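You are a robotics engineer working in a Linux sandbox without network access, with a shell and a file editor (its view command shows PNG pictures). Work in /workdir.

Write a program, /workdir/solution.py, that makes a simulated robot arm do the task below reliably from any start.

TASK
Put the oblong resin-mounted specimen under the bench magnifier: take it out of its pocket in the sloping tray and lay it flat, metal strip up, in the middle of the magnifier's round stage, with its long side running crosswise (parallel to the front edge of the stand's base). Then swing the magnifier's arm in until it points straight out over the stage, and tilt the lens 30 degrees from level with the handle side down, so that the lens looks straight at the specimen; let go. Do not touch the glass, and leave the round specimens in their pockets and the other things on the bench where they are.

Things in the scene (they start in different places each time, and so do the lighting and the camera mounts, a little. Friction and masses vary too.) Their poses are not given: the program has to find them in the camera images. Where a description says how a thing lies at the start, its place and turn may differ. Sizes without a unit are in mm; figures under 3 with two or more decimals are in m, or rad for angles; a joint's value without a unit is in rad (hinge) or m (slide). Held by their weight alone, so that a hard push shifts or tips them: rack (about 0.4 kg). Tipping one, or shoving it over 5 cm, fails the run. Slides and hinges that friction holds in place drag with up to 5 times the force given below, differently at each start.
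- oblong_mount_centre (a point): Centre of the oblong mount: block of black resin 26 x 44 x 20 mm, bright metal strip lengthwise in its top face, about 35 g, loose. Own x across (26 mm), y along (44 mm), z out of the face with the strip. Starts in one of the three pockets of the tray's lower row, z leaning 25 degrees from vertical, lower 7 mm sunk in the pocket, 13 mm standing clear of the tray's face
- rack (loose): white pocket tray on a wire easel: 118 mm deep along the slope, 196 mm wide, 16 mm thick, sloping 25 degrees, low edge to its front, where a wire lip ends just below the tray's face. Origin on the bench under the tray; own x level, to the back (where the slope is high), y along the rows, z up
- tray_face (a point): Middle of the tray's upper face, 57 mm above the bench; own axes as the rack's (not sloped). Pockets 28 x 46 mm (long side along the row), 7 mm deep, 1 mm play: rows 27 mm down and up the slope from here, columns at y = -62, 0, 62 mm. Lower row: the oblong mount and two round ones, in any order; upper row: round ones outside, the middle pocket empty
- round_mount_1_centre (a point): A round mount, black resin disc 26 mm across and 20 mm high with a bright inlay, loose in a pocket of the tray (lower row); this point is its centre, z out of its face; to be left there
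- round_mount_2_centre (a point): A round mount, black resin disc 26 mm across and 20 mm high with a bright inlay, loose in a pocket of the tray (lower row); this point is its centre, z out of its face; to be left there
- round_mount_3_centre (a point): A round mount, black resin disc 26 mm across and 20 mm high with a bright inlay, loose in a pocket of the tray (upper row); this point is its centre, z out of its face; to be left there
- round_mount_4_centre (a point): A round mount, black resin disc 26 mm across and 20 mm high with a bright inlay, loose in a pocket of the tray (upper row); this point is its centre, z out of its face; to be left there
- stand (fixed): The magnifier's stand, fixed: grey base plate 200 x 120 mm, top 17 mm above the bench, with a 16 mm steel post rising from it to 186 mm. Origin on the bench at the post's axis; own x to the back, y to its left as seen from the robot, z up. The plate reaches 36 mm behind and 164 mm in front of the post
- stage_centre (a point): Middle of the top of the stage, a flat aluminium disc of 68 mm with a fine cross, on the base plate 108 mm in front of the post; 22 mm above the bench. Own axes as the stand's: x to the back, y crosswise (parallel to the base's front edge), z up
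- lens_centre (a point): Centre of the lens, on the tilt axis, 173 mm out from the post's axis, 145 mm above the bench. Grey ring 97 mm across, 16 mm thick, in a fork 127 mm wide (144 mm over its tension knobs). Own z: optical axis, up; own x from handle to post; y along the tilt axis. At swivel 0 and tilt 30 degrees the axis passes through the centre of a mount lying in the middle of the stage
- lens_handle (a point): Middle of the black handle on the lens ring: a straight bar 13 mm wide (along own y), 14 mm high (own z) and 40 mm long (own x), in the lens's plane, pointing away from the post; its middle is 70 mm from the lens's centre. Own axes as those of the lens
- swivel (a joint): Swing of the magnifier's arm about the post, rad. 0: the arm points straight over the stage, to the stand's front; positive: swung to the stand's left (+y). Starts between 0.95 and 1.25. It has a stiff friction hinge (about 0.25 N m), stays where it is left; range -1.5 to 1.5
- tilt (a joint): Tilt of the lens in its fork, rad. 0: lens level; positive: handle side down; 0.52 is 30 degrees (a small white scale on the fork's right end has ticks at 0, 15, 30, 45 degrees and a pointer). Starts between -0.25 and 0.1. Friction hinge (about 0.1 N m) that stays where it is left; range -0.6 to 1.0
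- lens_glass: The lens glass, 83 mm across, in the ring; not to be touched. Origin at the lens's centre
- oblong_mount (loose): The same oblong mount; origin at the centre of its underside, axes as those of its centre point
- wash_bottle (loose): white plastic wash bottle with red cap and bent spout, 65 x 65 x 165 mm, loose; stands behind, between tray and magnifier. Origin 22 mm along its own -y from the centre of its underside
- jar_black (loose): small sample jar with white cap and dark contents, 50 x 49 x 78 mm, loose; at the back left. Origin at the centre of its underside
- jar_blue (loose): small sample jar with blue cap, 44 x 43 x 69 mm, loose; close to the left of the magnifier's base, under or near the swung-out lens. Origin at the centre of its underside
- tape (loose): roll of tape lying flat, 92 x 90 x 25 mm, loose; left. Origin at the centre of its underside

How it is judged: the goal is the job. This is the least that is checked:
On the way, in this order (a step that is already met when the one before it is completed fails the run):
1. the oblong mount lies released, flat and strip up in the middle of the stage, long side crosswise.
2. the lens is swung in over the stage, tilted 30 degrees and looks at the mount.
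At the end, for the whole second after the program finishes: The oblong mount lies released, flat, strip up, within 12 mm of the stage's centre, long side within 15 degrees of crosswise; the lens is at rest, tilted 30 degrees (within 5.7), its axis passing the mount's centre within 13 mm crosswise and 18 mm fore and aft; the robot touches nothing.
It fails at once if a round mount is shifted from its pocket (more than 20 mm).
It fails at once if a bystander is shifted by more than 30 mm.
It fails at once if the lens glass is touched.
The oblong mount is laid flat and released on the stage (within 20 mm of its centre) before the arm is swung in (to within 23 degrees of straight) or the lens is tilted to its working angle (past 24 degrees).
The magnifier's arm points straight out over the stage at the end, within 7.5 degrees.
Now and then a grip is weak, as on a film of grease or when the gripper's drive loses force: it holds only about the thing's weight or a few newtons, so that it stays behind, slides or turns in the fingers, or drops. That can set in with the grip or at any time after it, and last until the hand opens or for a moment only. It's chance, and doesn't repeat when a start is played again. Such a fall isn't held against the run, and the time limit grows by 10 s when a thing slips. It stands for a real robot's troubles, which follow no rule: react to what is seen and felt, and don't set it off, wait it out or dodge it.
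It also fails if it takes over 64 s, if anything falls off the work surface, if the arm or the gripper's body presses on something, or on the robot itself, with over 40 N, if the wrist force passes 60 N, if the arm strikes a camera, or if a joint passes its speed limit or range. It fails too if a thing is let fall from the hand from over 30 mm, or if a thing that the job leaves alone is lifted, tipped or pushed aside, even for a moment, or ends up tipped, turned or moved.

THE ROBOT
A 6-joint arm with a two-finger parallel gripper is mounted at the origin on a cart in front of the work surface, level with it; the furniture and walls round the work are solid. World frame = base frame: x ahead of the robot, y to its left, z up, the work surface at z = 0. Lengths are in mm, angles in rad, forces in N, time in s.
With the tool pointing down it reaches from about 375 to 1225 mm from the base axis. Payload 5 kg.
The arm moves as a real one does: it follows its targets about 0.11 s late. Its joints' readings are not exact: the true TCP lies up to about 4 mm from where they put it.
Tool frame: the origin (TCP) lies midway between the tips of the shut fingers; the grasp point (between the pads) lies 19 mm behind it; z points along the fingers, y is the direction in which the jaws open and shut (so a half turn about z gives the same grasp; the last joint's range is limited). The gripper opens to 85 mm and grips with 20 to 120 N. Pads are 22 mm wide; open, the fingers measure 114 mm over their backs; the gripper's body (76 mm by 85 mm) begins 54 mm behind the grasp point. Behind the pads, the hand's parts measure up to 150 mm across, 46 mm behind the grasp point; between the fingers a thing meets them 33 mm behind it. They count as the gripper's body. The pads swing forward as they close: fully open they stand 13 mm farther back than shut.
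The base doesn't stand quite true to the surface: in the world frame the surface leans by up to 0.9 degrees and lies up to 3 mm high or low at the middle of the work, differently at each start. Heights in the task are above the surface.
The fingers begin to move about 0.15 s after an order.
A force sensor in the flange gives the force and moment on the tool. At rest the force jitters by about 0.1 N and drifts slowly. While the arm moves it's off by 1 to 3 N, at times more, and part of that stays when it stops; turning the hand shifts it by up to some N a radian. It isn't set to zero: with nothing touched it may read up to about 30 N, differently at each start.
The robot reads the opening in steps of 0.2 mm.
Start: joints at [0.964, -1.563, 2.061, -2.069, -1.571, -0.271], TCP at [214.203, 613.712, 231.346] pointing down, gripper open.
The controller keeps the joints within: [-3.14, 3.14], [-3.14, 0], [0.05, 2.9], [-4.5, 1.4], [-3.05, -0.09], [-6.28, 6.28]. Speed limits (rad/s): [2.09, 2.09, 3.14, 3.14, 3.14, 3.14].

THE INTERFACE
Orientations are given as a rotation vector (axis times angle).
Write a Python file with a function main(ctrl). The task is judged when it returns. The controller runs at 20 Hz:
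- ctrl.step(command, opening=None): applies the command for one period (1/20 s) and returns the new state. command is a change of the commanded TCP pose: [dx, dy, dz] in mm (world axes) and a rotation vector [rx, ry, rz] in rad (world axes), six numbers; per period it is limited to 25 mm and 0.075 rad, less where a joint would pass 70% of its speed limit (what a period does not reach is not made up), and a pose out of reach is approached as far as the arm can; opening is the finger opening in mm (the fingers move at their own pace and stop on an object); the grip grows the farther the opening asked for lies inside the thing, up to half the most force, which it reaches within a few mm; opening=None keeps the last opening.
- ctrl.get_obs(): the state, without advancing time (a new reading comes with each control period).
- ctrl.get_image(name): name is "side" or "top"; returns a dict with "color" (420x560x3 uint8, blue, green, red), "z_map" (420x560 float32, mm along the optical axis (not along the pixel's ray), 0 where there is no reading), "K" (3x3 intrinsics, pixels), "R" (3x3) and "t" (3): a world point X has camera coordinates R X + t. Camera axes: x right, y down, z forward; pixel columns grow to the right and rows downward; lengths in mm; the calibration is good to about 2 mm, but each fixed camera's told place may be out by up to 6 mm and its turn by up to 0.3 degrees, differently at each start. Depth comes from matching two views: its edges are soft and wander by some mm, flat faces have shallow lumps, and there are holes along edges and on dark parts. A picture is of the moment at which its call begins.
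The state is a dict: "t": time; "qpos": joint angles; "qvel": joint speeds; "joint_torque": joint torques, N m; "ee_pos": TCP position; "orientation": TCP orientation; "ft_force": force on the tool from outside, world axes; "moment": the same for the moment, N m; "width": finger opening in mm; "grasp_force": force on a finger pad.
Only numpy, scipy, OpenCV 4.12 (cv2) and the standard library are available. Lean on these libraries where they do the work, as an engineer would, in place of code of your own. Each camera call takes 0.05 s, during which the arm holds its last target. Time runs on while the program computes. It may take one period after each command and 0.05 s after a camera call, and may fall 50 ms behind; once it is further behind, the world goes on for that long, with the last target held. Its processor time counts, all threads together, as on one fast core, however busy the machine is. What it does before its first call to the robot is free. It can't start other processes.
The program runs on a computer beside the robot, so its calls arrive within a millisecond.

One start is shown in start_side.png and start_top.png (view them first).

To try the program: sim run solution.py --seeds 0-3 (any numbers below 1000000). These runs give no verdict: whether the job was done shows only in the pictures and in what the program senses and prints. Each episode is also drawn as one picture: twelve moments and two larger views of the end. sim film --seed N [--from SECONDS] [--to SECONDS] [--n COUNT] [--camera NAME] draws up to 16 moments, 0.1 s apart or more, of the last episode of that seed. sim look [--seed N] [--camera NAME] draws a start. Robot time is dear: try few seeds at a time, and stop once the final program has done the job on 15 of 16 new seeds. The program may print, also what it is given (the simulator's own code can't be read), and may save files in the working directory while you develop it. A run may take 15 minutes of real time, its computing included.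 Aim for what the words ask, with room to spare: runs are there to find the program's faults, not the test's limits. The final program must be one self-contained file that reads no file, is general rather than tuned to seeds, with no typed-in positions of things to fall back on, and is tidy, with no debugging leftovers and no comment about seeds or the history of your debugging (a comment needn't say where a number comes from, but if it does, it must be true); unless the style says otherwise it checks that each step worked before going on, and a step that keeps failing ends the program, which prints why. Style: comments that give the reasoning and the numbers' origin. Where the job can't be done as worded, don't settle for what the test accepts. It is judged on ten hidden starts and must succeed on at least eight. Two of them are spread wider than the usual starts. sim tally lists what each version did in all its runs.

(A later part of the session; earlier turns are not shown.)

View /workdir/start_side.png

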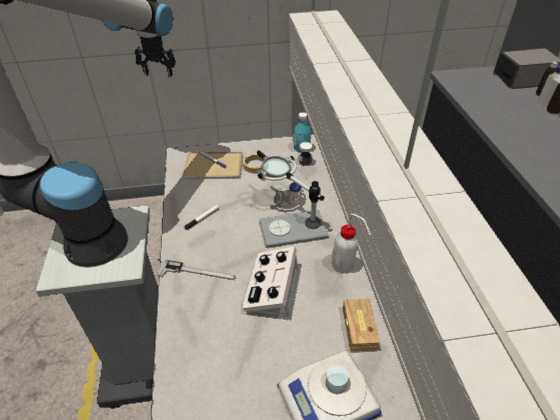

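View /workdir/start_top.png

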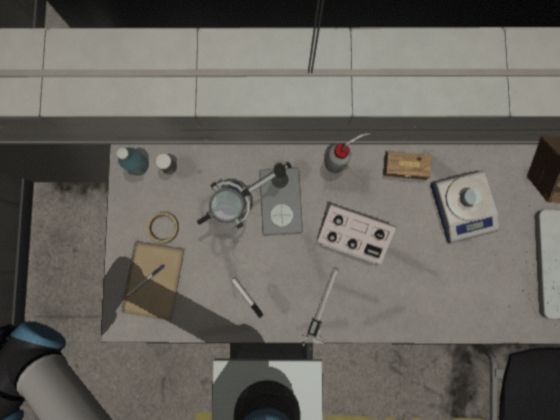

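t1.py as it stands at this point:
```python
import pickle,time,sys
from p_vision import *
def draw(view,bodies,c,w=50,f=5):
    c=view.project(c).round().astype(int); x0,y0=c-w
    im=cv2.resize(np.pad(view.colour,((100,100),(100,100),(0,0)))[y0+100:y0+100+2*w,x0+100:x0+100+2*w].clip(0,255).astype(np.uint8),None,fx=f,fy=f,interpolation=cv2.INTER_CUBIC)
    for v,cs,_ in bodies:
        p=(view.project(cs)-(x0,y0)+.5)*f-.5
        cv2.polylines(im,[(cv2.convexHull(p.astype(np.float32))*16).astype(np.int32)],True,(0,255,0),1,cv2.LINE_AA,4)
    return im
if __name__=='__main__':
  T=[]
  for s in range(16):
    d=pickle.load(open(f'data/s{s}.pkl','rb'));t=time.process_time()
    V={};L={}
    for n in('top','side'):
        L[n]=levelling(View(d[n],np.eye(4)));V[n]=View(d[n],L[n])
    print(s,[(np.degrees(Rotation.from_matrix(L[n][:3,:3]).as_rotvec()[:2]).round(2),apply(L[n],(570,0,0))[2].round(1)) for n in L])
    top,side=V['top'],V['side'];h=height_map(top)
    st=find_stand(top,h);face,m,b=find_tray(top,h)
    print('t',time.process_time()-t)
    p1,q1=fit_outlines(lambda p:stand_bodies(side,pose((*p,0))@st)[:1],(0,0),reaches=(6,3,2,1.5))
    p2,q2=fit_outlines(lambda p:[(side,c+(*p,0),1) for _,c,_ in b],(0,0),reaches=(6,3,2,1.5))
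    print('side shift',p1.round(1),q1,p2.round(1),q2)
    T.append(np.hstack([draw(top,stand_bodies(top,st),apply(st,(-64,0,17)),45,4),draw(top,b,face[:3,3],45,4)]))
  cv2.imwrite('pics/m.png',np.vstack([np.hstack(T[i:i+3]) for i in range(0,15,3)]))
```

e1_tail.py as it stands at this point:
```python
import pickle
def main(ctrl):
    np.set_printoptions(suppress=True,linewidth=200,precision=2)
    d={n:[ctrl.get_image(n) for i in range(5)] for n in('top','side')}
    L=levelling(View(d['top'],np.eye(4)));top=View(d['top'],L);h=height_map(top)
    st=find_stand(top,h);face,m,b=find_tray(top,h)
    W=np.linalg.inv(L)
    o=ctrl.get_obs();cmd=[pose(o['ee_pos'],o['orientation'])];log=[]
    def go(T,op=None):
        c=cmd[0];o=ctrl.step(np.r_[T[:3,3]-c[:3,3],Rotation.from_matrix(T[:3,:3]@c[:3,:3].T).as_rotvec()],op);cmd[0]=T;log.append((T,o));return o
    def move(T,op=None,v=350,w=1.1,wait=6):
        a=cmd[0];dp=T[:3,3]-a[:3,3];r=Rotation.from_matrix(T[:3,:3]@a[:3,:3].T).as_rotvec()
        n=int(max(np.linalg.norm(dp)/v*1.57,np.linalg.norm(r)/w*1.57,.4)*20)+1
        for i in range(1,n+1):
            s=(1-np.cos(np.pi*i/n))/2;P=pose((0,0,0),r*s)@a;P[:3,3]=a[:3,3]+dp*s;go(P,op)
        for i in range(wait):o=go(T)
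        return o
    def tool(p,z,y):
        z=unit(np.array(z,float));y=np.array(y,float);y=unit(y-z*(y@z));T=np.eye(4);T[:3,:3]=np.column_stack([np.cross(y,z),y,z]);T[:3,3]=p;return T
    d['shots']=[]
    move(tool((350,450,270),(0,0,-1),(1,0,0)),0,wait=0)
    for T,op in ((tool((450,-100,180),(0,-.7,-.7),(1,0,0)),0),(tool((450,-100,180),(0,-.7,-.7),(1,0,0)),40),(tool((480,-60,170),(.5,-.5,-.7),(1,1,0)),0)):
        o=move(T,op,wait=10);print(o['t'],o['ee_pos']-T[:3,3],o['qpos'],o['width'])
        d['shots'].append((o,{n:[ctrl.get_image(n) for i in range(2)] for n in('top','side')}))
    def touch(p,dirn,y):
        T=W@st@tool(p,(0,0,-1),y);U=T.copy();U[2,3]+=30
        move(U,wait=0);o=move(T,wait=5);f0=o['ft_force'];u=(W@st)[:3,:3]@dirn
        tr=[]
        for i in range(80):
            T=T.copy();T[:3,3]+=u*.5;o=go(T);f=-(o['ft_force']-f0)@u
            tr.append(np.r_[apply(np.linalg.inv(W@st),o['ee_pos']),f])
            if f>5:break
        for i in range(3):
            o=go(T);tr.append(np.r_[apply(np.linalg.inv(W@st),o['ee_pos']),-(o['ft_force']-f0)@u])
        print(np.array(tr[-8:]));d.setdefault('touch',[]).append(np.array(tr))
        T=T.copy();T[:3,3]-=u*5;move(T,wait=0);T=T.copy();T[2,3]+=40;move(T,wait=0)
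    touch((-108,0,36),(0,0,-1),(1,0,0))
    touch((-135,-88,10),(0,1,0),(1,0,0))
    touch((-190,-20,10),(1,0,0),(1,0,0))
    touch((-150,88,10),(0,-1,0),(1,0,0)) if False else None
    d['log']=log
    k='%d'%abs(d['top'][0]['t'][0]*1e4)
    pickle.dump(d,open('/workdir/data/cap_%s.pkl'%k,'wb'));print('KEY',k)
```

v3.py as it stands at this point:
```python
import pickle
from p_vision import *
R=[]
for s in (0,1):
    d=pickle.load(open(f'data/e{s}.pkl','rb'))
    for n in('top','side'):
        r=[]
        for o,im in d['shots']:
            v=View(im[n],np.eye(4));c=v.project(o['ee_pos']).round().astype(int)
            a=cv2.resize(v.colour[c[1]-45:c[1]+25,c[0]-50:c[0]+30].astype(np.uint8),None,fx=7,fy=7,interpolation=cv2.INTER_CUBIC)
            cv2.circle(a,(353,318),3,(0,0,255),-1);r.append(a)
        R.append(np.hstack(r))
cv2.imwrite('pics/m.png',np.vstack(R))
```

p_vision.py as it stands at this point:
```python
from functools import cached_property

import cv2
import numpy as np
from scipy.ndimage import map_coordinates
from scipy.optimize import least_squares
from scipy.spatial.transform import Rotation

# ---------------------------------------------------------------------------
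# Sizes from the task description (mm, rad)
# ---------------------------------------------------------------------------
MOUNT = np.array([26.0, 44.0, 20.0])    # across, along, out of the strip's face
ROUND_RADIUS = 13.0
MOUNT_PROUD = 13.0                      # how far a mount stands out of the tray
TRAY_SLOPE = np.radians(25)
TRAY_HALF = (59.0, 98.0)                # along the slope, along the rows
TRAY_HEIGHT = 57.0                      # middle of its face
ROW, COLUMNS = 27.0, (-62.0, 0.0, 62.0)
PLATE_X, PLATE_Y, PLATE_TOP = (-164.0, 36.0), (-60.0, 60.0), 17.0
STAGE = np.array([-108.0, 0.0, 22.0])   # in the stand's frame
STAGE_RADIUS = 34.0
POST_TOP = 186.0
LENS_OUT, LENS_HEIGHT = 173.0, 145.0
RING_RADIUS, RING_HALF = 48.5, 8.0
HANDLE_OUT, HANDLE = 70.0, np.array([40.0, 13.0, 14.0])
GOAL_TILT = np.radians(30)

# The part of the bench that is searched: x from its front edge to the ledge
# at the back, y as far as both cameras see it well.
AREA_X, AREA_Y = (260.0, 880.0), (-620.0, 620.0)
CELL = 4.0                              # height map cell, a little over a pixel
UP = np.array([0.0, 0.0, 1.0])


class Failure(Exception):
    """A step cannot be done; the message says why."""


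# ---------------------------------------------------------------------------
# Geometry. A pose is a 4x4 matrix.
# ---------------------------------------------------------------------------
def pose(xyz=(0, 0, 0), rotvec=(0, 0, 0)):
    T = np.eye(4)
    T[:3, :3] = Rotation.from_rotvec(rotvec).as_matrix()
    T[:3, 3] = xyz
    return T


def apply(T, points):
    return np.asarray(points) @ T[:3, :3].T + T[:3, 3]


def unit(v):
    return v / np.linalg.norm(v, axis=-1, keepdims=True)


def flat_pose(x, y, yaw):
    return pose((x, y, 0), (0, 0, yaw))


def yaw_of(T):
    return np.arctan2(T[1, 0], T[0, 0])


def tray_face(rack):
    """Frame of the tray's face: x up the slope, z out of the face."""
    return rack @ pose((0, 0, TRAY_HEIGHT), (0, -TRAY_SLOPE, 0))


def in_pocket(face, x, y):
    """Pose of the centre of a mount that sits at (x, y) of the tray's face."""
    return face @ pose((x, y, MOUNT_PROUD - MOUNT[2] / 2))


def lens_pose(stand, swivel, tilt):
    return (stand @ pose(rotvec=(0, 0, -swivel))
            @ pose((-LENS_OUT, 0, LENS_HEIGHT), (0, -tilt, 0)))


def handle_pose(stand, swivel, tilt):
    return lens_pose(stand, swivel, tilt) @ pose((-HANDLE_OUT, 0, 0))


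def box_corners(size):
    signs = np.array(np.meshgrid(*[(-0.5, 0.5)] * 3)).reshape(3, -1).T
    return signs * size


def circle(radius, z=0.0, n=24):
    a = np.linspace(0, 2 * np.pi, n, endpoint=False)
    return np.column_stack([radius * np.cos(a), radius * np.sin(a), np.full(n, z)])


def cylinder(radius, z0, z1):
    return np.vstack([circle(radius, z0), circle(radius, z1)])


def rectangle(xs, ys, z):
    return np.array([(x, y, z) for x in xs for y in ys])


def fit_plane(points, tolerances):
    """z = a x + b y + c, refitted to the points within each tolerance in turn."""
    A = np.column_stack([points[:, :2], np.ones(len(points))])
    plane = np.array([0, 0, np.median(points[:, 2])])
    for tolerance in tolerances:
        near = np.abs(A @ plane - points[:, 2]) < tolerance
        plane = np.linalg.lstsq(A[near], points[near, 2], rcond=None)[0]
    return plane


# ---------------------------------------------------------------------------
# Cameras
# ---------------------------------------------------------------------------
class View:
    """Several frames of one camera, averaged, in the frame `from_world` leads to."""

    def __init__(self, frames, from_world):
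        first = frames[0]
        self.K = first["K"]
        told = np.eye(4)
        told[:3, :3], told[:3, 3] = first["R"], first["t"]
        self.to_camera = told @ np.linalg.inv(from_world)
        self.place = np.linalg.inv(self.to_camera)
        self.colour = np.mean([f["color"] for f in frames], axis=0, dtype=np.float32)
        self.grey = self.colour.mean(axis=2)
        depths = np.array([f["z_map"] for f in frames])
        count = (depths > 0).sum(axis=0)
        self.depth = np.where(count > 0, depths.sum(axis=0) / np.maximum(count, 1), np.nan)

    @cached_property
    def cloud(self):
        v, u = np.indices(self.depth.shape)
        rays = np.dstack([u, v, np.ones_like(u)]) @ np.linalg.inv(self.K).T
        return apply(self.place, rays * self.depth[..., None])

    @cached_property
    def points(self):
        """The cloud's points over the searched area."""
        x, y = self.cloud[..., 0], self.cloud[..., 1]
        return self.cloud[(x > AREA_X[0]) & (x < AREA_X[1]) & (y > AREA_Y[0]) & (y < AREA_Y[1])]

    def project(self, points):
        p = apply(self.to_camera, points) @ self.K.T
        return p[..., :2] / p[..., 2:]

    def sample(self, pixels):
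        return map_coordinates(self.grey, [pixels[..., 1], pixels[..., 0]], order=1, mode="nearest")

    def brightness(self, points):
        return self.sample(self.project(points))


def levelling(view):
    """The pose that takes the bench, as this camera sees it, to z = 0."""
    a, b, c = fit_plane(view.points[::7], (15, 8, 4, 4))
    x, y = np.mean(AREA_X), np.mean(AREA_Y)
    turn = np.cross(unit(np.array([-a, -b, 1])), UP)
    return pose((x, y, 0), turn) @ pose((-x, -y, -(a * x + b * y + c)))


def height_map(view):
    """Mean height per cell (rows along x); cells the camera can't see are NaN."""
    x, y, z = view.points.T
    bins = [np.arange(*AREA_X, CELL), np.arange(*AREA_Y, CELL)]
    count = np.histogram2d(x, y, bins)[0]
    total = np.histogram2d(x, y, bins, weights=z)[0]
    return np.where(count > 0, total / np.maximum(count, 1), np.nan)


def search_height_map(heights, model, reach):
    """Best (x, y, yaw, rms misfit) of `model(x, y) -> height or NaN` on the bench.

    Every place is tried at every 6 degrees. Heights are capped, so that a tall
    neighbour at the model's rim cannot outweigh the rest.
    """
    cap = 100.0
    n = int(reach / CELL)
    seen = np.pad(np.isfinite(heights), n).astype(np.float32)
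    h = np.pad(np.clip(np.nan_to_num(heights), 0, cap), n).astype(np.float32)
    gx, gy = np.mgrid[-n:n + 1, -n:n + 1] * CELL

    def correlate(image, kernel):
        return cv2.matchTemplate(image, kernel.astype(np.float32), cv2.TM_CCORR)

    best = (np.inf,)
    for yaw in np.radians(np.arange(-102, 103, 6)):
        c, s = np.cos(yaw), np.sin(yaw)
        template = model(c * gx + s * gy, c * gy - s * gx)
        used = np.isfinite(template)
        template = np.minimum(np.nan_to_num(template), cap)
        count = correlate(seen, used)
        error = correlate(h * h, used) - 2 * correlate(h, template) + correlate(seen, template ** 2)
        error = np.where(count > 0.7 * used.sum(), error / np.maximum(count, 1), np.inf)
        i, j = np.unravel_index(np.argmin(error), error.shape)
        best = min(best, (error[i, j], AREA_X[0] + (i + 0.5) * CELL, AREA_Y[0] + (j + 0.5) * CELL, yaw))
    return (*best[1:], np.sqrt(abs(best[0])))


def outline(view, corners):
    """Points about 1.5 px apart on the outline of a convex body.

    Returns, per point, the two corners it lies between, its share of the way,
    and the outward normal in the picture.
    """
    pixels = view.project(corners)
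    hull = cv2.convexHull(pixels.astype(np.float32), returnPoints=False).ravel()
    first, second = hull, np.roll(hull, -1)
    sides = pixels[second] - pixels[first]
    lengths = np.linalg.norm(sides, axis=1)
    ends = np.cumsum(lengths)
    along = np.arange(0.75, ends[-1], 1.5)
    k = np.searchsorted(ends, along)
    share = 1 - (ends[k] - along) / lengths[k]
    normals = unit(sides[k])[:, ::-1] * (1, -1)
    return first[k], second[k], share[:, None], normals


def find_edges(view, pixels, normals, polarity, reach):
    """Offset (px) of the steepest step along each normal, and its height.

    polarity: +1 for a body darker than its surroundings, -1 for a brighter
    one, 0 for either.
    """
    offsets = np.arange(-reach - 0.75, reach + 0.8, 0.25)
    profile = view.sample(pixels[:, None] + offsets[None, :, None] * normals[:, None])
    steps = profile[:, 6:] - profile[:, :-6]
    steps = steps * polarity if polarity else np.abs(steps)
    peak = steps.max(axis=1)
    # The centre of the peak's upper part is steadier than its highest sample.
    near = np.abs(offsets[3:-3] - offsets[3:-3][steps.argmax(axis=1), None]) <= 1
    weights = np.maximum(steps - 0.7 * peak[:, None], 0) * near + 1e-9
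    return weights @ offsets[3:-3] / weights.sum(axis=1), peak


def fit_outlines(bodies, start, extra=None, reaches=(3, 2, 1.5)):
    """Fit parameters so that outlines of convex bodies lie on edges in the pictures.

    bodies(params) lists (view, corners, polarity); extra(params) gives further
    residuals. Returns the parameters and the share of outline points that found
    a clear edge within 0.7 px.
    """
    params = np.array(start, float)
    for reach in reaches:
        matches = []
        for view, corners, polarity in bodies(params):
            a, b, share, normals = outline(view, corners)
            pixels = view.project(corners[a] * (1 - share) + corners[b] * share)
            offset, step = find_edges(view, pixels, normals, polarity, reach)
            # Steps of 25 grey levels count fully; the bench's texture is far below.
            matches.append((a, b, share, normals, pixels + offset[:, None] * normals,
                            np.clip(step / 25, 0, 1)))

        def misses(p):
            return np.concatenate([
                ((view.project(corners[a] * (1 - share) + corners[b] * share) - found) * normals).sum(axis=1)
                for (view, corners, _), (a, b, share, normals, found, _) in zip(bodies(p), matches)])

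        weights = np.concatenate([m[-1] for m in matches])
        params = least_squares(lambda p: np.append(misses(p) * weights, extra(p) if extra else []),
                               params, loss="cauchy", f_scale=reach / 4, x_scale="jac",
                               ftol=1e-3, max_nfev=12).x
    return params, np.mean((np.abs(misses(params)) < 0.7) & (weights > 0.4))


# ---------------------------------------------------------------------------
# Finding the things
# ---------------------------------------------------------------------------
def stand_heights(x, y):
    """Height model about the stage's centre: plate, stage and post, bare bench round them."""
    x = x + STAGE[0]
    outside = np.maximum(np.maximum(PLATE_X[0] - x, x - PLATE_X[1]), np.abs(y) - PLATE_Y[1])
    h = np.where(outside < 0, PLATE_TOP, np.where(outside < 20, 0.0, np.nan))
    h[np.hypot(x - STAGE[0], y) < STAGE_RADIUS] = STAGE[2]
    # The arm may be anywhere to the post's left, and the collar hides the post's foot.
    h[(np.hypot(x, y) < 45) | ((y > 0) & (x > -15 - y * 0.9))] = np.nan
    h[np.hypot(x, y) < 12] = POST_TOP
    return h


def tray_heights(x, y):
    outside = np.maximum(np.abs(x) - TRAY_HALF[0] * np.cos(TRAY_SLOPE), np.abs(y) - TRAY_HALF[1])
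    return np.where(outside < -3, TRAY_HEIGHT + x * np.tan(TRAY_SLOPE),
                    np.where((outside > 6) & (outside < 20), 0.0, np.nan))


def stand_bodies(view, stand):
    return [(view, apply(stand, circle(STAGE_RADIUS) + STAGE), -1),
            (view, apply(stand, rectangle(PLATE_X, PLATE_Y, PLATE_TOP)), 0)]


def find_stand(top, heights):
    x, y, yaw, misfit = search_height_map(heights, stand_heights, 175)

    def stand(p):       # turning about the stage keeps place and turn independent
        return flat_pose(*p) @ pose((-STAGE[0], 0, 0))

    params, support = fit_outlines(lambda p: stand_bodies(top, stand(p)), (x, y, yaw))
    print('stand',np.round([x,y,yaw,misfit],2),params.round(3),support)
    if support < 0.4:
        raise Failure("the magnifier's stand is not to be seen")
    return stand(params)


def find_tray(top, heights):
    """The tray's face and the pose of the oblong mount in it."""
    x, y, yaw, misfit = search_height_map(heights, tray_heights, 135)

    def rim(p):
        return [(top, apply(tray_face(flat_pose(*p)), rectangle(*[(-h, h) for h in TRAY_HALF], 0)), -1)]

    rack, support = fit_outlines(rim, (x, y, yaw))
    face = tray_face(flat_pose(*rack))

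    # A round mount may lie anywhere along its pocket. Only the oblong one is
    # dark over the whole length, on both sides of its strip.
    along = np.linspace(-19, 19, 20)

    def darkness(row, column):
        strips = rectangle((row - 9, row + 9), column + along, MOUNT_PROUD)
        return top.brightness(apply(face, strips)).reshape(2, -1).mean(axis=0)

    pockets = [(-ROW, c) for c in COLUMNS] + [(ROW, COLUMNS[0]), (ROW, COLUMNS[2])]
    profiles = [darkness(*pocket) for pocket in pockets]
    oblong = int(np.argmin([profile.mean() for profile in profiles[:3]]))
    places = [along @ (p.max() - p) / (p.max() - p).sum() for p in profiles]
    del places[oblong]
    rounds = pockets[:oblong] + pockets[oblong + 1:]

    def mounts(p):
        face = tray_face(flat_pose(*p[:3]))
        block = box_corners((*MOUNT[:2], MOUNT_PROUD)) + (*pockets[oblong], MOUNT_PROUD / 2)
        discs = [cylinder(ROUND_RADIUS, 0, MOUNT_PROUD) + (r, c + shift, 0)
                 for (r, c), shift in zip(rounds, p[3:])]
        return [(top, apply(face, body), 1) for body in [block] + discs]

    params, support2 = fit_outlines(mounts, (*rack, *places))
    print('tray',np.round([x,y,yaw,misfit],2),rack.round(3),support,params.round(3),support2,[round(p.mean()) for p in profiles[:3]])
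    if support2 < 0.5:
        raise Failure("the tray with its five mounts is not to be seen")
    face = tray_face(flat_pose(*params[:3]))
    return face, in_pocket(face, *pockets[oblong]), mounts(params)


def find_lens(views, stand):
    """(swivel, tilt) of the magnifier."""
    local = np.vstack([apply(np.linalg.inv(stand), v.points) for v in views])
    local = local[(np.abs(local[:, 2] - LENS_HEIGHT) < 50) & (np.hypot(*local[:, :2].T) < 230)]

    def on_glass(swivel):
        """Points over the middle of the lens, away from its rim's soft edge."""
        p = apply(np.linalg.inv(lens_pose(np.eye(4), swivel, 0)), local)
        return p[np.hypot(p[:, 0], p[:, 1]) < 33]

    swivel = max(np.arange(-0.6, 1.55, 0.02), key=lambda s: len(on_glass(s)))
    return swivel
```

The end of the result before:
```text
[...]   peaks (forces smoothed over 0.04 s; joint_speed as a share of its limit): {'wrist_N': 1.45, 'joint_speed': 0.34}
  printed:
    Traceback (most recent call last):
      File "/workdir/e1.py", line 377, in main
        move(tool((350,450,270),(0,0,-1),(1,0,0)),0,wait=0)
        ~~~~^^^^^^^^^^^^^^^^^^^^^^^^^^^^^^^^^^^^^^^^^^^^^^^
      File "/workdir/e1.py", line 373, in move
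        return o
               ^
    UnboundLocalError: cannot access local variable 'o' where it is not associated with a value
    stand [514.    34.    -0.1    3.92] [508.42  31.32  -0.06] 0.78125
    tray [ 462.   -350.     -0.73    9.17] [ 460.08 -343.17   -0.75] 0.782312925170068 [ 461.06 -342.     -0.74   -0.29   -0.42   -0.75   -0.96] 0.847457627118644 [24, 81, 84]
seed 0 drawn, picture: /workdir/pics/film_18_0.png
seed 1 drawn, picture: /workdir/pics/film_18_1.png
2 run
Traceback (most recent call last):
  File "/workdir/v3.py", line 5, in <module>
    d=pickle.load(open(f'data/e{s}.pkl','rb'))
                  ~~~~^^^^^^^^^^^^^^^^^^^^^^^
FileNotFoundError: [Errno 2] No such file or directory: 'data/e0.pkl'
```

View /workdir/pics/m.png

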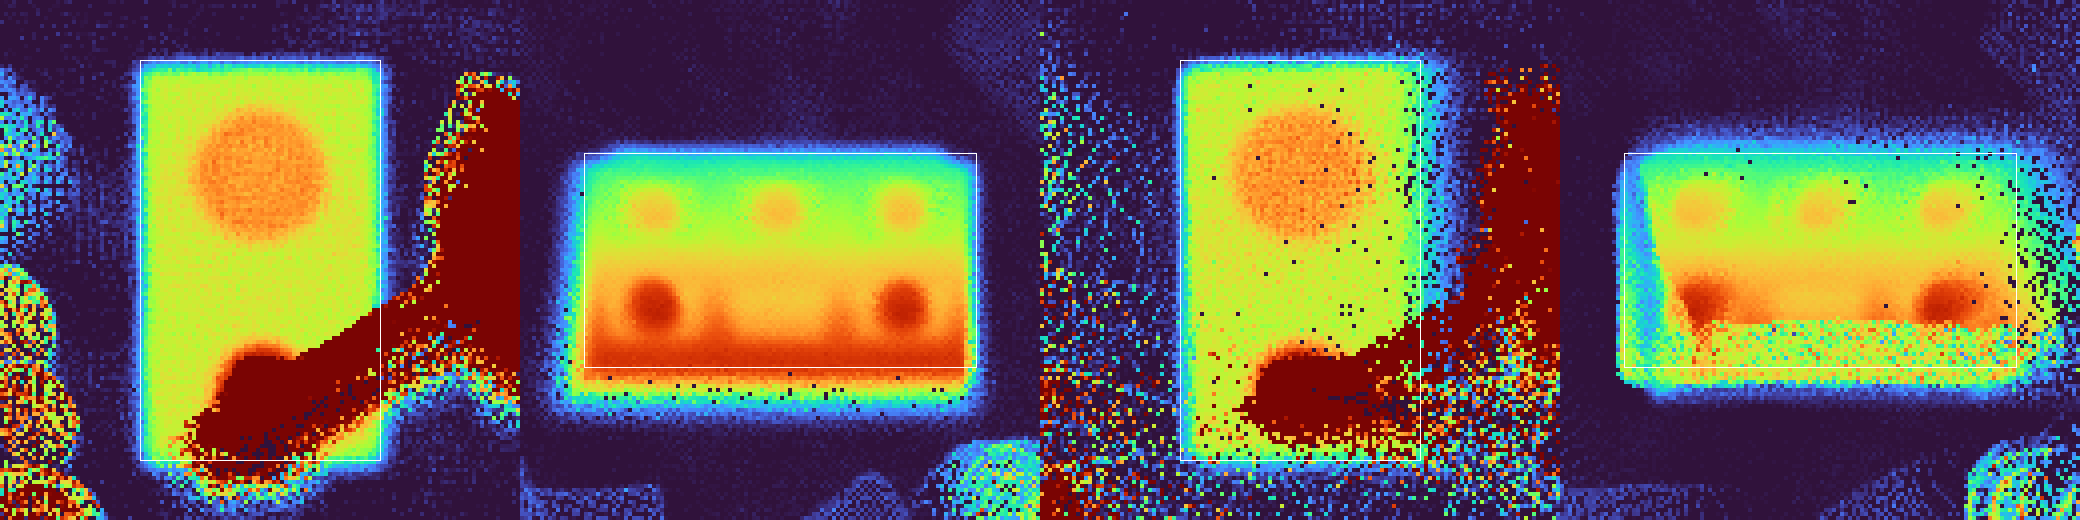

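```bash
cd /workdir; sed -i 's/P\[:3,3\]=a\[:3,3\]+dp\*s;go(P,op)/P[:3,3]=a[:3,3]+dp*s;o=go(P,op)/' e1_tail.py
cat p_vision.py e1_tail.py > e1.py; sim run e1.py --seeds 0-1 | tee o.txt; awk '/^seed/{s=$2;sub(":","",s)} /KEY/{system("mv data/cap_"$2".pkl data/e"s".pkl")}' o.txt; python3 v3.py
```

View /workdir/pics/m.png

```text
seed 0: ran (21.42 s, 0.38 s of it while the program computed)
  peaks (forces smoothed over 0.04 s; joint_speed as a share of its limit): {'wrist_N': 56.09, 'joint_speed': 0.42}
  printed:
    stand [566.    62.    -0.1    3.53] [560.97  61.95  -0.11] 0.6335078534031413
    tray [ 478.   -230.     -0.21    9.69] [ 469.67 -226.16   -0.16] 0.9930555555555556 [ 469.67 -225.32   -0.17   -0.03   -0.11   -0.14   -0.31] 1.0 [96, 97, 34]
    4.925 [-0. -0.  0.] [-0.16 -1.69  2.53 -2.56 -2.34 -1.79] 0.0
    6.075 [ 0. -0.  0.] [-0.16 -1.69  2.53 -2.56 -2.34 -1.79] 39.96
    7.925 [-0.   -0.01  0.  ] [-0.28 -1.7   2.74 -3.34 -1.92 -2.77] 0.0
    [[-108.      0.     26.04    0.45]
     [-108.      0.     25.54    0.23]
     [-108.      0.     25.04    0.41]
     [-108.     -0.     24.54    0.27]
     [-107.95   -0.01   24.08   17.18]
     [-107.78   -0.03   23.95   42.77]
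     [-107.74   -0.03   23.91   50.02]
     [-107.73   -0.03   23.92   50.23]]
    [[-135.    -76.54   10.      0.97]
     [-135.    -76.04   10.      0.85]
     [-135.    -75.54   10.      1.2 ]
     [-135.    -75.04   10.      2.17]
     [-134.97  -74.78   10.03   10.62]
     [-134.97  -74.64   10.06   16.81]
     [-134.96  -74.58   10.07   19.59]
     [-134.95  -74.56   10.08   20.02]]
    [[-179.03  -20.     10.     -0.23]
     [-178.53  -20.     10.     -0.68]
     [-178.04  -20.     10.     -0.12]
     [-177.61  -19.99    9.96    2.4 ]
     [-177.4   -19.98    9.82    6.49]
     [-177.18  -19.97    9.71   11.38]
     [-177.07  -19.96    9.65   14.41]
     [-177.03  -19.96    9.62   15.31]]
    KEY 110551
seed 1: stopped at 11.68 s: the force at the wrist passed 60 N (11.68 s, 0.24 s of it while the program computed)
  peaks (forces smoothed over 0.04 s; joint_speed as a share of its limit): {'wrist_N': 60.35, 'joint_speed': 0.42}
  printed:
    stand [514.    34.    -0.1    3.92] [508.42  31.32  -0.06] 0.78125
    tray [ 462.   -350.     -0.73    9.17] [ 460.08 -343.17   -0.75] 0.782312925170068 [ 461.06 -342.     -0.74   -0.29   -0.42   -0.75   -0.96] 0.847457627118644 [24, 81, 84]
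    4.7917 [ 0. -0. -0.] [-0.16 -1.69  2.53 -2.56 -2.34 -1.79] 0.0
    5.9417 [ 0. -0.  0.] [-0.16 -1.69  2.53 -2.56 -2.34 -1.79] 39.96
    7.7917 [-0.   -0.01  0.  ] [-0.28 -1.7   2.74 -3.34 -1.92 -2.77] 0.0
seed 0 drawn, picture: /workdir/pics/film_20_0.png
seed 1 drawn, picture: /workdir/pics/film_20_1.png
2 run
Traceback (most recent call last):
  File "/workdir/v3.py", line 5, in <module>
    d=pickle.load(open(f'data/e{s}.pkl','rb'))
                  ~~~~^^^^^^^^^^^^^^^^^^^^^^^
FileNotFoundError: [Errno 2] No such file or directory: 'data/e1.pkl'
```

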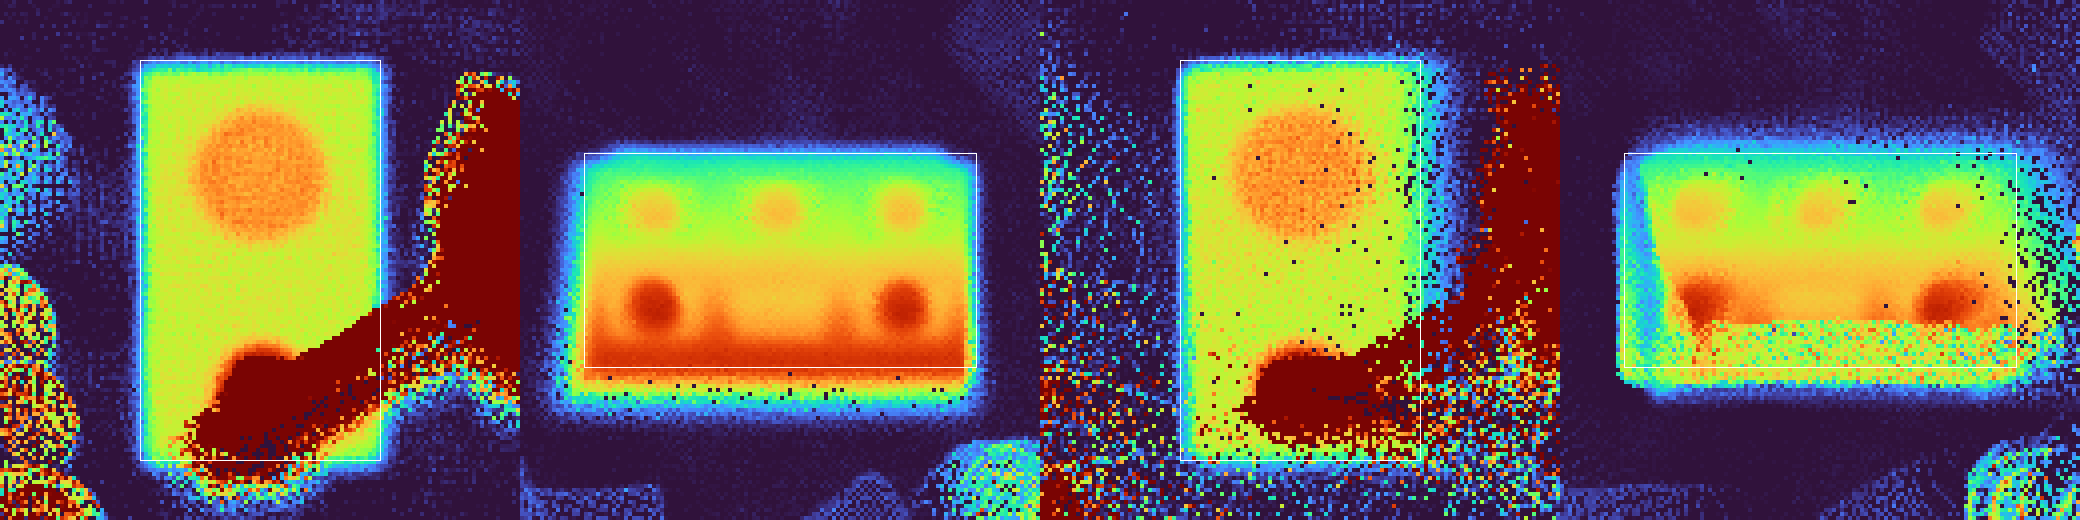

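```bash
cd /workdir; sed -i 's/for s in (0,1)/for s in (0,)/' v3.py; python3 v3.py
```

View /workdir/pics/m.png

View /workdir/pics/film_20_0.png

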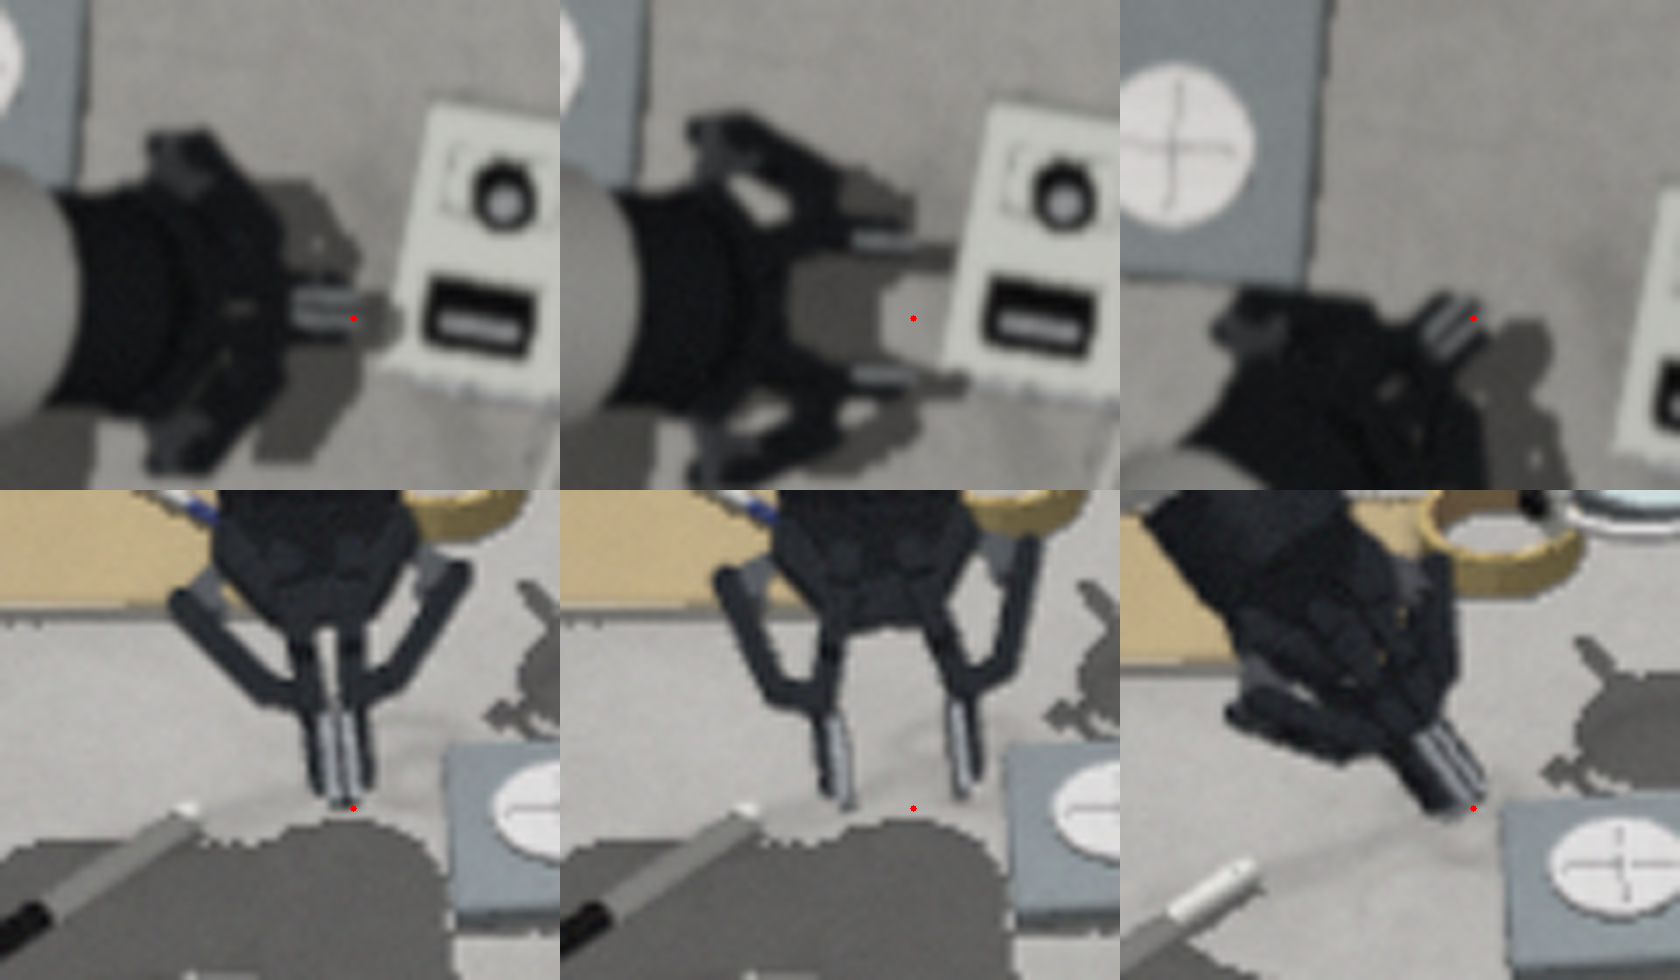

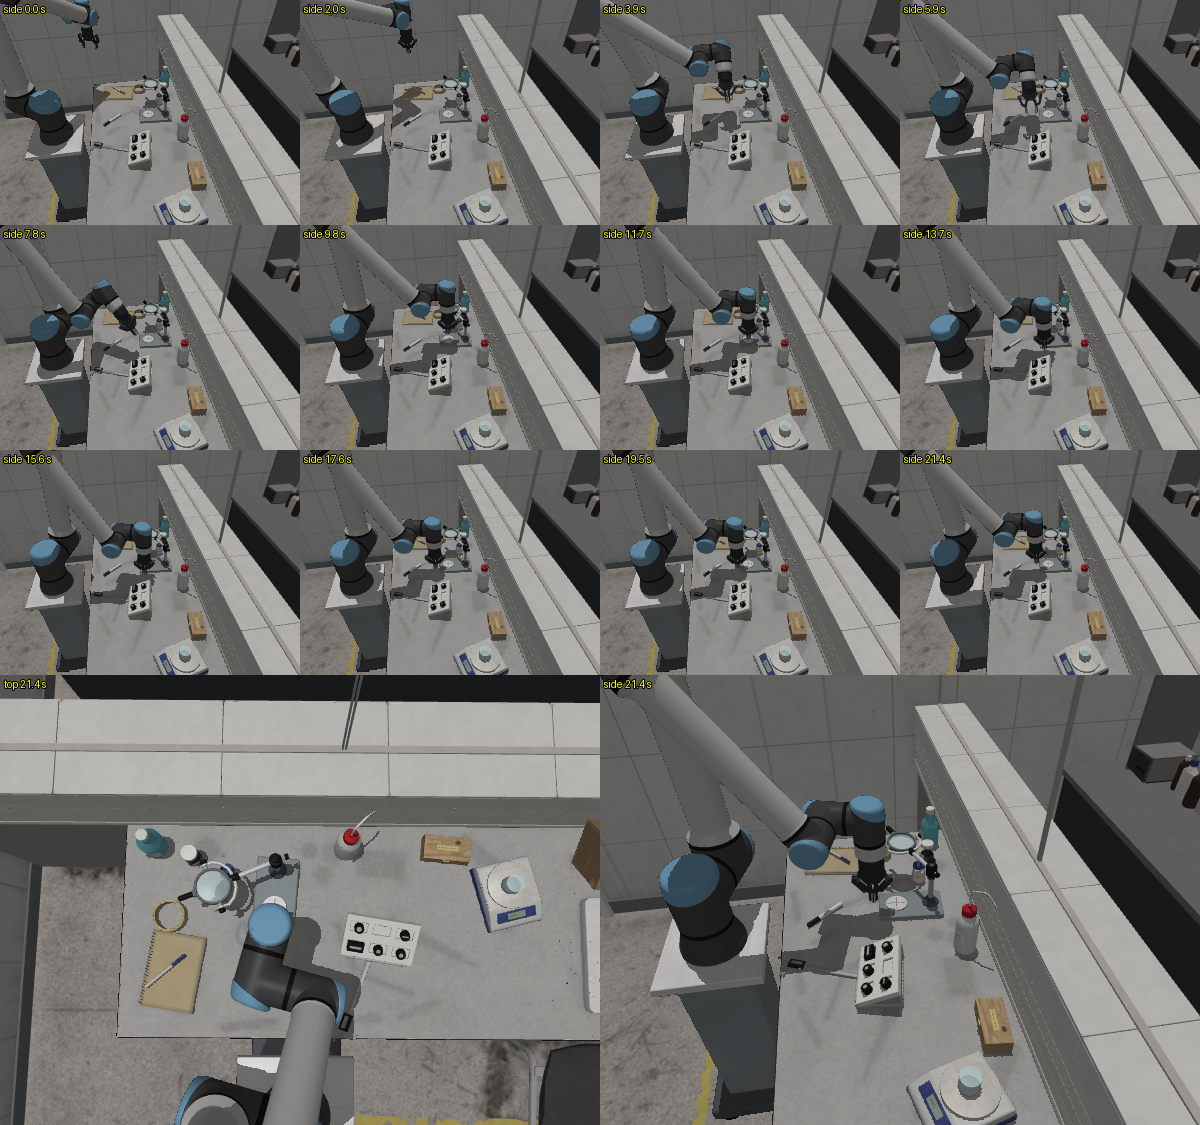

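```bash
cd /workdir; python3 - <<'E'
s=open('p_vision.py').read()
s=s[:s.index('def find_lens')]
s=s.replace("    print('stand',np.round([x,y,yaw,misfit],2),params.round(3),support)\n","")
import re
s=re.sub(r"    print\('tray'.*\n","",s)
open('p_vision.py','w').write(s)
E
cat > p_hand.py <<'E'


def hand_bodies(view, tcp, G=None):
    """What shows of the shut hand: the pads' light flanks and the two black outer links."""
    G = HG if G is None else G
    facing = np.sign((view.place[:3, 3] - tcp[:3, 3]) @ tcp[:3, 0])
    pads = np.array([(facing * 11, y, z) for y in (-G[0], G[0]) for z in (-37.5, 0)])
    bodies = [(view, apply(tcp, pads), -1)]
    for side in (-1, 1):
        link = [(x, side * (y + w), z) for x in (-G[4], G[4]) for y, z in ((G[1], -48), (G[2], -78)) for w in (-G[3], G[3])]
        bodies.append((view, apply(tcp, link), 1))
    return bodies
HG=np.array([6.5,24,54,8,11.])

def find_hand(views, tcp):
    """How far the shut hand is seen from where `tcp` puts it."""
    grid = np.mgrid[-18:18.1:2, -18:18.1:2, -12:12.1:2].reshape(3, -1).T
    score = 0
    for view in views:
        facing = np.sign((view.place[:3, 3] - tcp[:3, 3]) @ tcp[:3, 0])
        def light(yz):
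            points = apply(tcp, [(facing * 11, y, z) for y, z in yz])
            return np.log(view.brightness(points + grid[:, None]) + 5).mean(axis=1)
        score += (3 * light([(y, z) for y in (-3, 3) for z in (-33, -25, -15)])
                  - 2 * light([(y, z) for y in (-10, 10) for z in (-33, -25, -15)])
                  - light([(y, -42) for y in (-8, -4, 4, 8)]))
    start = grid[np.argmax(score)]
    shift, support = fit_outlines(lambda p: sum((hand_bodies(v, pose(p) @ tcp) for v in views), []), start, reaches=(1.5,1.5,1))
    print('hand', start, score.max(), shift, support)
    return shift
E
cat > t3.py <<'E'
import pickle
exec(open('p_vision.py').read()+open('p_hand.py').read())
from t1 import draw
np.set_printoptions(suppress=True,linewidth=200,precision=2)
d=pickle.load(open('data/e0.pkl','rb'))
L={n:levelling(View(d[n],np.eye(4))) for n in('top','side')}
top=View(d['top'],L['top']);side=View(d['side'],L['side']);h=height_map(top)
st=find_stand(top,h);face,m,b=find_tray(top,h)
p1,q1=fit_outlines(lambda p:stand_bodies(side,pose((*p,0))@st)[:1],(0,0),reaches=(6,3,2,1.5))
L['side']=pose((*-p1,0))@L['side']
o,im=d['shots'][0];V=[View(im[n],L[n]) for n in L];tcp=L['top']@pose(o['ee_pos'],o['orientation'])
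sh=find_hand(V,tcp)
p,q=fit_outlines(lambda p:sum((hand_bodies(v,pose(p[:3])@tcp,p[3:]) for v in V),[]),np.r_[sh,HG],reaches=(2,1.5,1.5));print(p,q)
cv2.imwrite('pics/m.png',np.hstack([draw(v,hand_bodies(v,pose(p[:3])@tcp,p[3:]),apply(tcp,(0,0,-40)),35,12) for v in V]))
E
python3 t3.py
```

View /workdir/pics/m.png

```text
hand [ 2.  6. -2.] 5.272578 [2.82 3.18 1.13] 0.5965909090909091
[ 2.78  3.47  1.37  7.12 26.34 51.33  7.83  8.93] 0.608433734939759
```

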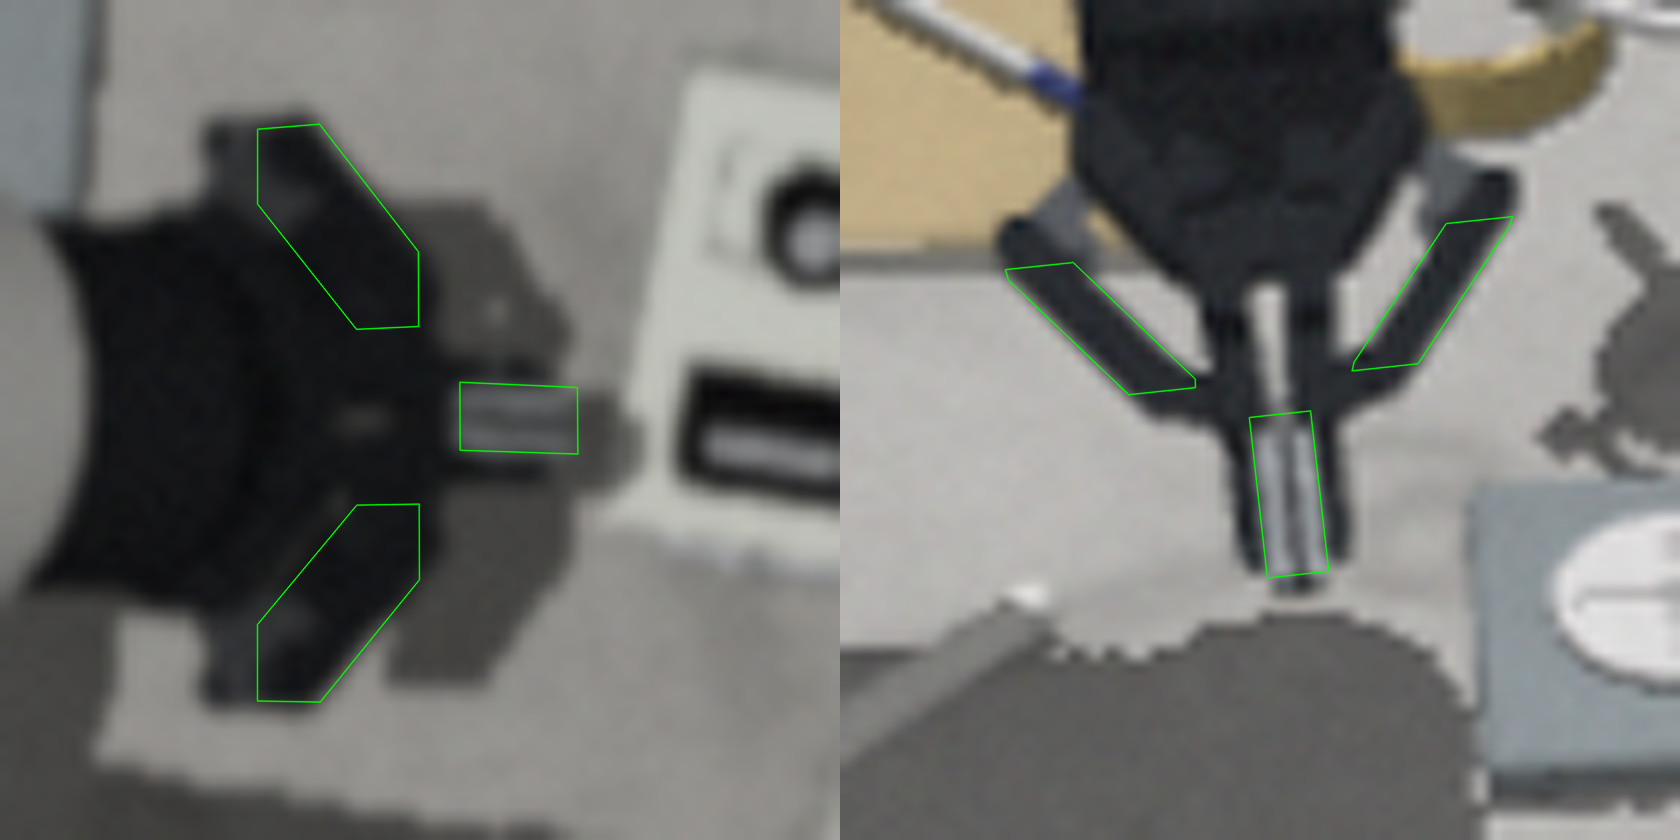

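```bash
cd /workdir; cat > kin.py <<'E'
import numpy as np
from scipy.optimize import least_squares
from scipy.spatial.transform import Rotation
def frames(q,tl=0):
    d=[180.7,0,0,174.15,119.85,116.55+tl];a=[0,-612.7,-571.55,0,0,0];al=[np.pi/2,0,0,np.pi/2,-np.pi/2,0]
    T=np.diag([-1.,-1,1,1]);F=[]
    for i in range(6):
        c,s,ca,sa=np.cos(q[i]),np.sin(q[i]),np.cos(al[i]),np.sin(al[i])
        T=T@np.array([[c,-s*ca,s*sa,a[i]*c],[s,c*ca,-c*sa,a[i]*s],[0,sa,ca,d[i]],[0,0,0,1]]);F.append(T)
    return F
q0=[0.96399798,-1.56330094,2.06120358,-2.06879922,-1.57079937,-0.27100514]
T0=np.eye(4);T0[:3,:3]=Rotation.from_rotvec([-2.56140176,-1.81896385,-1.497e-04]).as_matrix();T0[:3,3]=[214.203,613.71,231.344]
TOOL=np.linalg.inv(frames(q0)[-1])@T0
def ik(T,q=(-.3,-1.6,2.3,-2.2,-1.57,-1.8)):
    def r(q):
        A=frames(q)[-1]@TOOL
        return np.r_[A[:3,3]-T[:3,3],300*Rotation.from_matrix(A[:3,:3]@T[:3,:3].T).as_rotvec()]
    s=least_squares(r,q);return s.x,s.cost
if __name__=='__main__':
    import pickle
    from p_vision import *
    np.set_printoptions(suppress=True,linewidth=200,precision=2)
    print(TOOL)
    for s in range(16):
        d=pickle.load(open(f'data/s{s}.pkl','rb'));top=View(d['top'],levelling(View(d['top'],np.eye(4))));face,m,b=find_tray(top,height_map(top))
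        for col in COLUMNS:
          m=in_pocket(face,-27,col)
          T=m.copy();T[:3,:3]=np.column_stack([m[:3,1],m[:3,0],-m[:3,2]])
          U=T@pose((0,0,-50))
          q,c=ik(T);q2,c=ik(U)
          if q2[2]>2.6:print(s,col,m[:3,3],q,q2,frames(q2)[2][:3,3])
E
python3 kin.py
```

```text
[[ -0.     1.    -0.     0.06]
 [ -1.    -0.     0.     0.36]
 [  0.     0.     1.   172.54]
 [  0.     0.     0.     1.  ]]
0 -62.0 [ 434.1  -282.26   48.31] [-1.14 -1.57  2.68 -2.94 -1.21 -2.5 ] [-1.19 -1.75  2.68 -2.73 -1.2  -2.55] [  87.6  -215.95  327.21]
0 0.0 [ 444.27 -221.1    48.31] [-1.03 -1.6   2.73 -3.   -1.24 -2.39] [-1.08 -1.81  2.73 -2.76 -1.23 -2.44] [  94.99 -177.67  322.82]
0 62.0 [ 454.45 -159.94   48.31] [-0.9  -1.62  2.77 -3.05 -1.28 -2.26] [-0.95 -1.85  2.76 -2.8  -1.27 -2.3 ] [ 105.3  -145.8   317.91]
1 -62.0 [ 400.31 -370.47   48.31] [-1.17 -1.48  2.66 -3.15 -1.39 -1.97] [-1.2  -1.66  2.66 -2.97 -1.38 -1.99] [  92.14 -234.39  309.33]
1 0.0 [ 442.11 -324.67   48.31] [-1.02 -1.47  2.65 -3.17 -1.45 -1.83] [-1.04 -1.64  2.66 -3.   -1.45 -1.84] [ 130.85 -221.92  306.81]
1 62.0 [ 483.9  -278.88   48.31] [-0.87 -1.44  2.62 -3.18 -1.52 -1.69] [-0.88 -1.61  2.63 -3.03 -1.51 -1.69] [ 174.82 -209.85  305.34]
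2 -62.0 [ 406.67 -275.89   48.31] [-1.08 -1.57  2.76 -3.15 -1.38 -1.99] [-1.11 -1.8   2.76 -2.92 -1.37 -2.01] [  85.24 -170.59  309.86]
2 0.0 [ 442.9  -225.57   48.31] [-0.9  -1.55  2.74 -3.19 -1.45 -1.82] [-0.92 -1.76  2.74 -2.97 -1.45 -1.84] [ 121.91 -160.    306.78]
2 62.0 [ 479.12 -175.26   48.31] [-0.72 -1.51  2.71 -3.2  -1.53 -1.66] [-0.73 -1.71  2.71 -3.01 -1.53 -1.67] [ 165.83 -148.44  305.19]
4 62.0 [ 481.68 -239.69   48.31] [-0.99 -1.52  2.65 -2.98 -1.23 -2.42] [-1.03 -1.7   2.65 -2.79 -1.22 -2.46] [ 130.14 -216.99  323.87]
5 -62.0 [ 357.3  -236.16   48.31] [-1.07 -1.68  2.86 -3.18 -1.47 -1.78] [-1.09 -1.98  2.85 -2.87 -1.47 -1.8 ] [  57.59 -111.54  306.25]
5 0.0 [ 403.68 -195.02   48.31] [-0.85 -1.61  2.81 -3.21 -1.57 -1.57] [-0.85 -1.86  2.8  -2.95 -1.57 -1.57] [ 106.31 -120.93  304.95]
5 62.0 [ 450.06 -153.87   48.31] [-0.65 -1.55  2.75 -3.2  -1.65 -1.39] [-0.64 -1.75  2.74 -2.99 -1.66 -1.38] [ 163.92 -121.43  305.85]
6 -62.0 [ 480.79 -280.66   48.31] [-0.96 -1.47  2.63 -3.12 -1.36 -2.06] [-0.99 -1.65  2.64 -2.95 -1.35 -2.08] [ 144.36 -221.37  311.45]
6 0.0 [ 507.06 -224.5    48.31] [-0.82 -1.46  2.64 -3.15 -1.41 -1.92] [-0.85 -1.64  2.65 -2.98 -1.4  -1.94] [ 173.95 -196.4   308.45]
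6 62.0 [ 533.34 -168.34   48.31] [-0.68 -1.45  2.63 -3.17 -1.47 -1.79] [-0.69 -1.62  2.64 -3.01 -1.47 -1.8 ] [ 208.56 -172.08  306.28]
7 -62.0 [ 410.28 -357.46   48.31] [-1.03 -1.45  2.64 -3.19 -1.59 -1.53] [-1.03 -1.62  2.64 -3.03 -1.59 -1.52] [ 137.68 -227.95  305.01]
9 62.0 [ 494.58 -245.75   48.31] [-0.94 -1.49  2.64 -3.05 -1.29 -2.25] [-0.98 -1.66  2.64 -2.87 -1.28 -2.28] [ 146.82 -217.68  317.22]
11 -62.0 [ 437.83 -303.49   48.31] [-0.96 -1.48  2.67 -3.2  -1.54 -1.64] [-0.96 -1.66  2.67 -3.02 -1.54 -1.64] [ 142.02 -203.23  305.08]
11 0.0 [ 485.7  -264.1    48.31] [-0.8  -1.44  2.62 -3.19 -1.61 -1.49] [-0.79 -1.6   2.63 -3.03 -1.61 -1.49] [ 194.52 -197.78  305.12]
12 -62.0 [ 402.04 -277.06   48.31] [-1.13 -1.6   2.76 -3.09 -1.31 -2.17] [-1.18 -1.83  2.76 -2.85 -1.3  -2.21] [  71.67 -172.07  314.9 ]
12 0.0 [ 431.27 -222.38   48.31] [-0.97 -1.59  2.77 -3.14 -1.37 -2.01] [-1.   -1.82  2.77 -2.9  -1.36 -2.04] [  98.47 -154.48  310.48]
12 62.0 [ 460.49 -167.7    48.31] [-0.79 -1.56  2.75 -3.19 -1.44 -1.85] [-0.81 -1.78  2.76 -2.96 -1.44 -1.86] [ 132.4  -139.91  307.12]
13 -62.0 [ 494.72 -203.58   48.31] [-0.69 -1.46  2.65 -3.19 -1.63 -1.44] [-0.68 -1.63  2.65 -3.02 -1.64 -1.43] [ 204.68 -164.65  305.46]
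14 -62.0 [ 450.24 -320.34   48.31] [-1.07 -1.48  2.64 -3.11 -1.34 -2.09] [-1.1  -1.66  2.65 -2.93 -1.33 -2.12] [ 118.78 -231.16  312.39]
14 0.0 [ 480.1  -266.01   48.31] [-0.93 -1.48  2.65 -3.15 -1.4  -1.96] [-0.95 -1.65  2.66 -2.97 -1.39 -1.98] [ 148.71 -208.04  309.16]
14 62.0 [ 509.95 -211.67   48.31] [-0.78 -1.46  2.64 -3.17 -1.46 -1.82] [-0.79 -1.64  2.65 -3.01 -1.45 -1.84] [ 183.62 -186.51  306.72]
```

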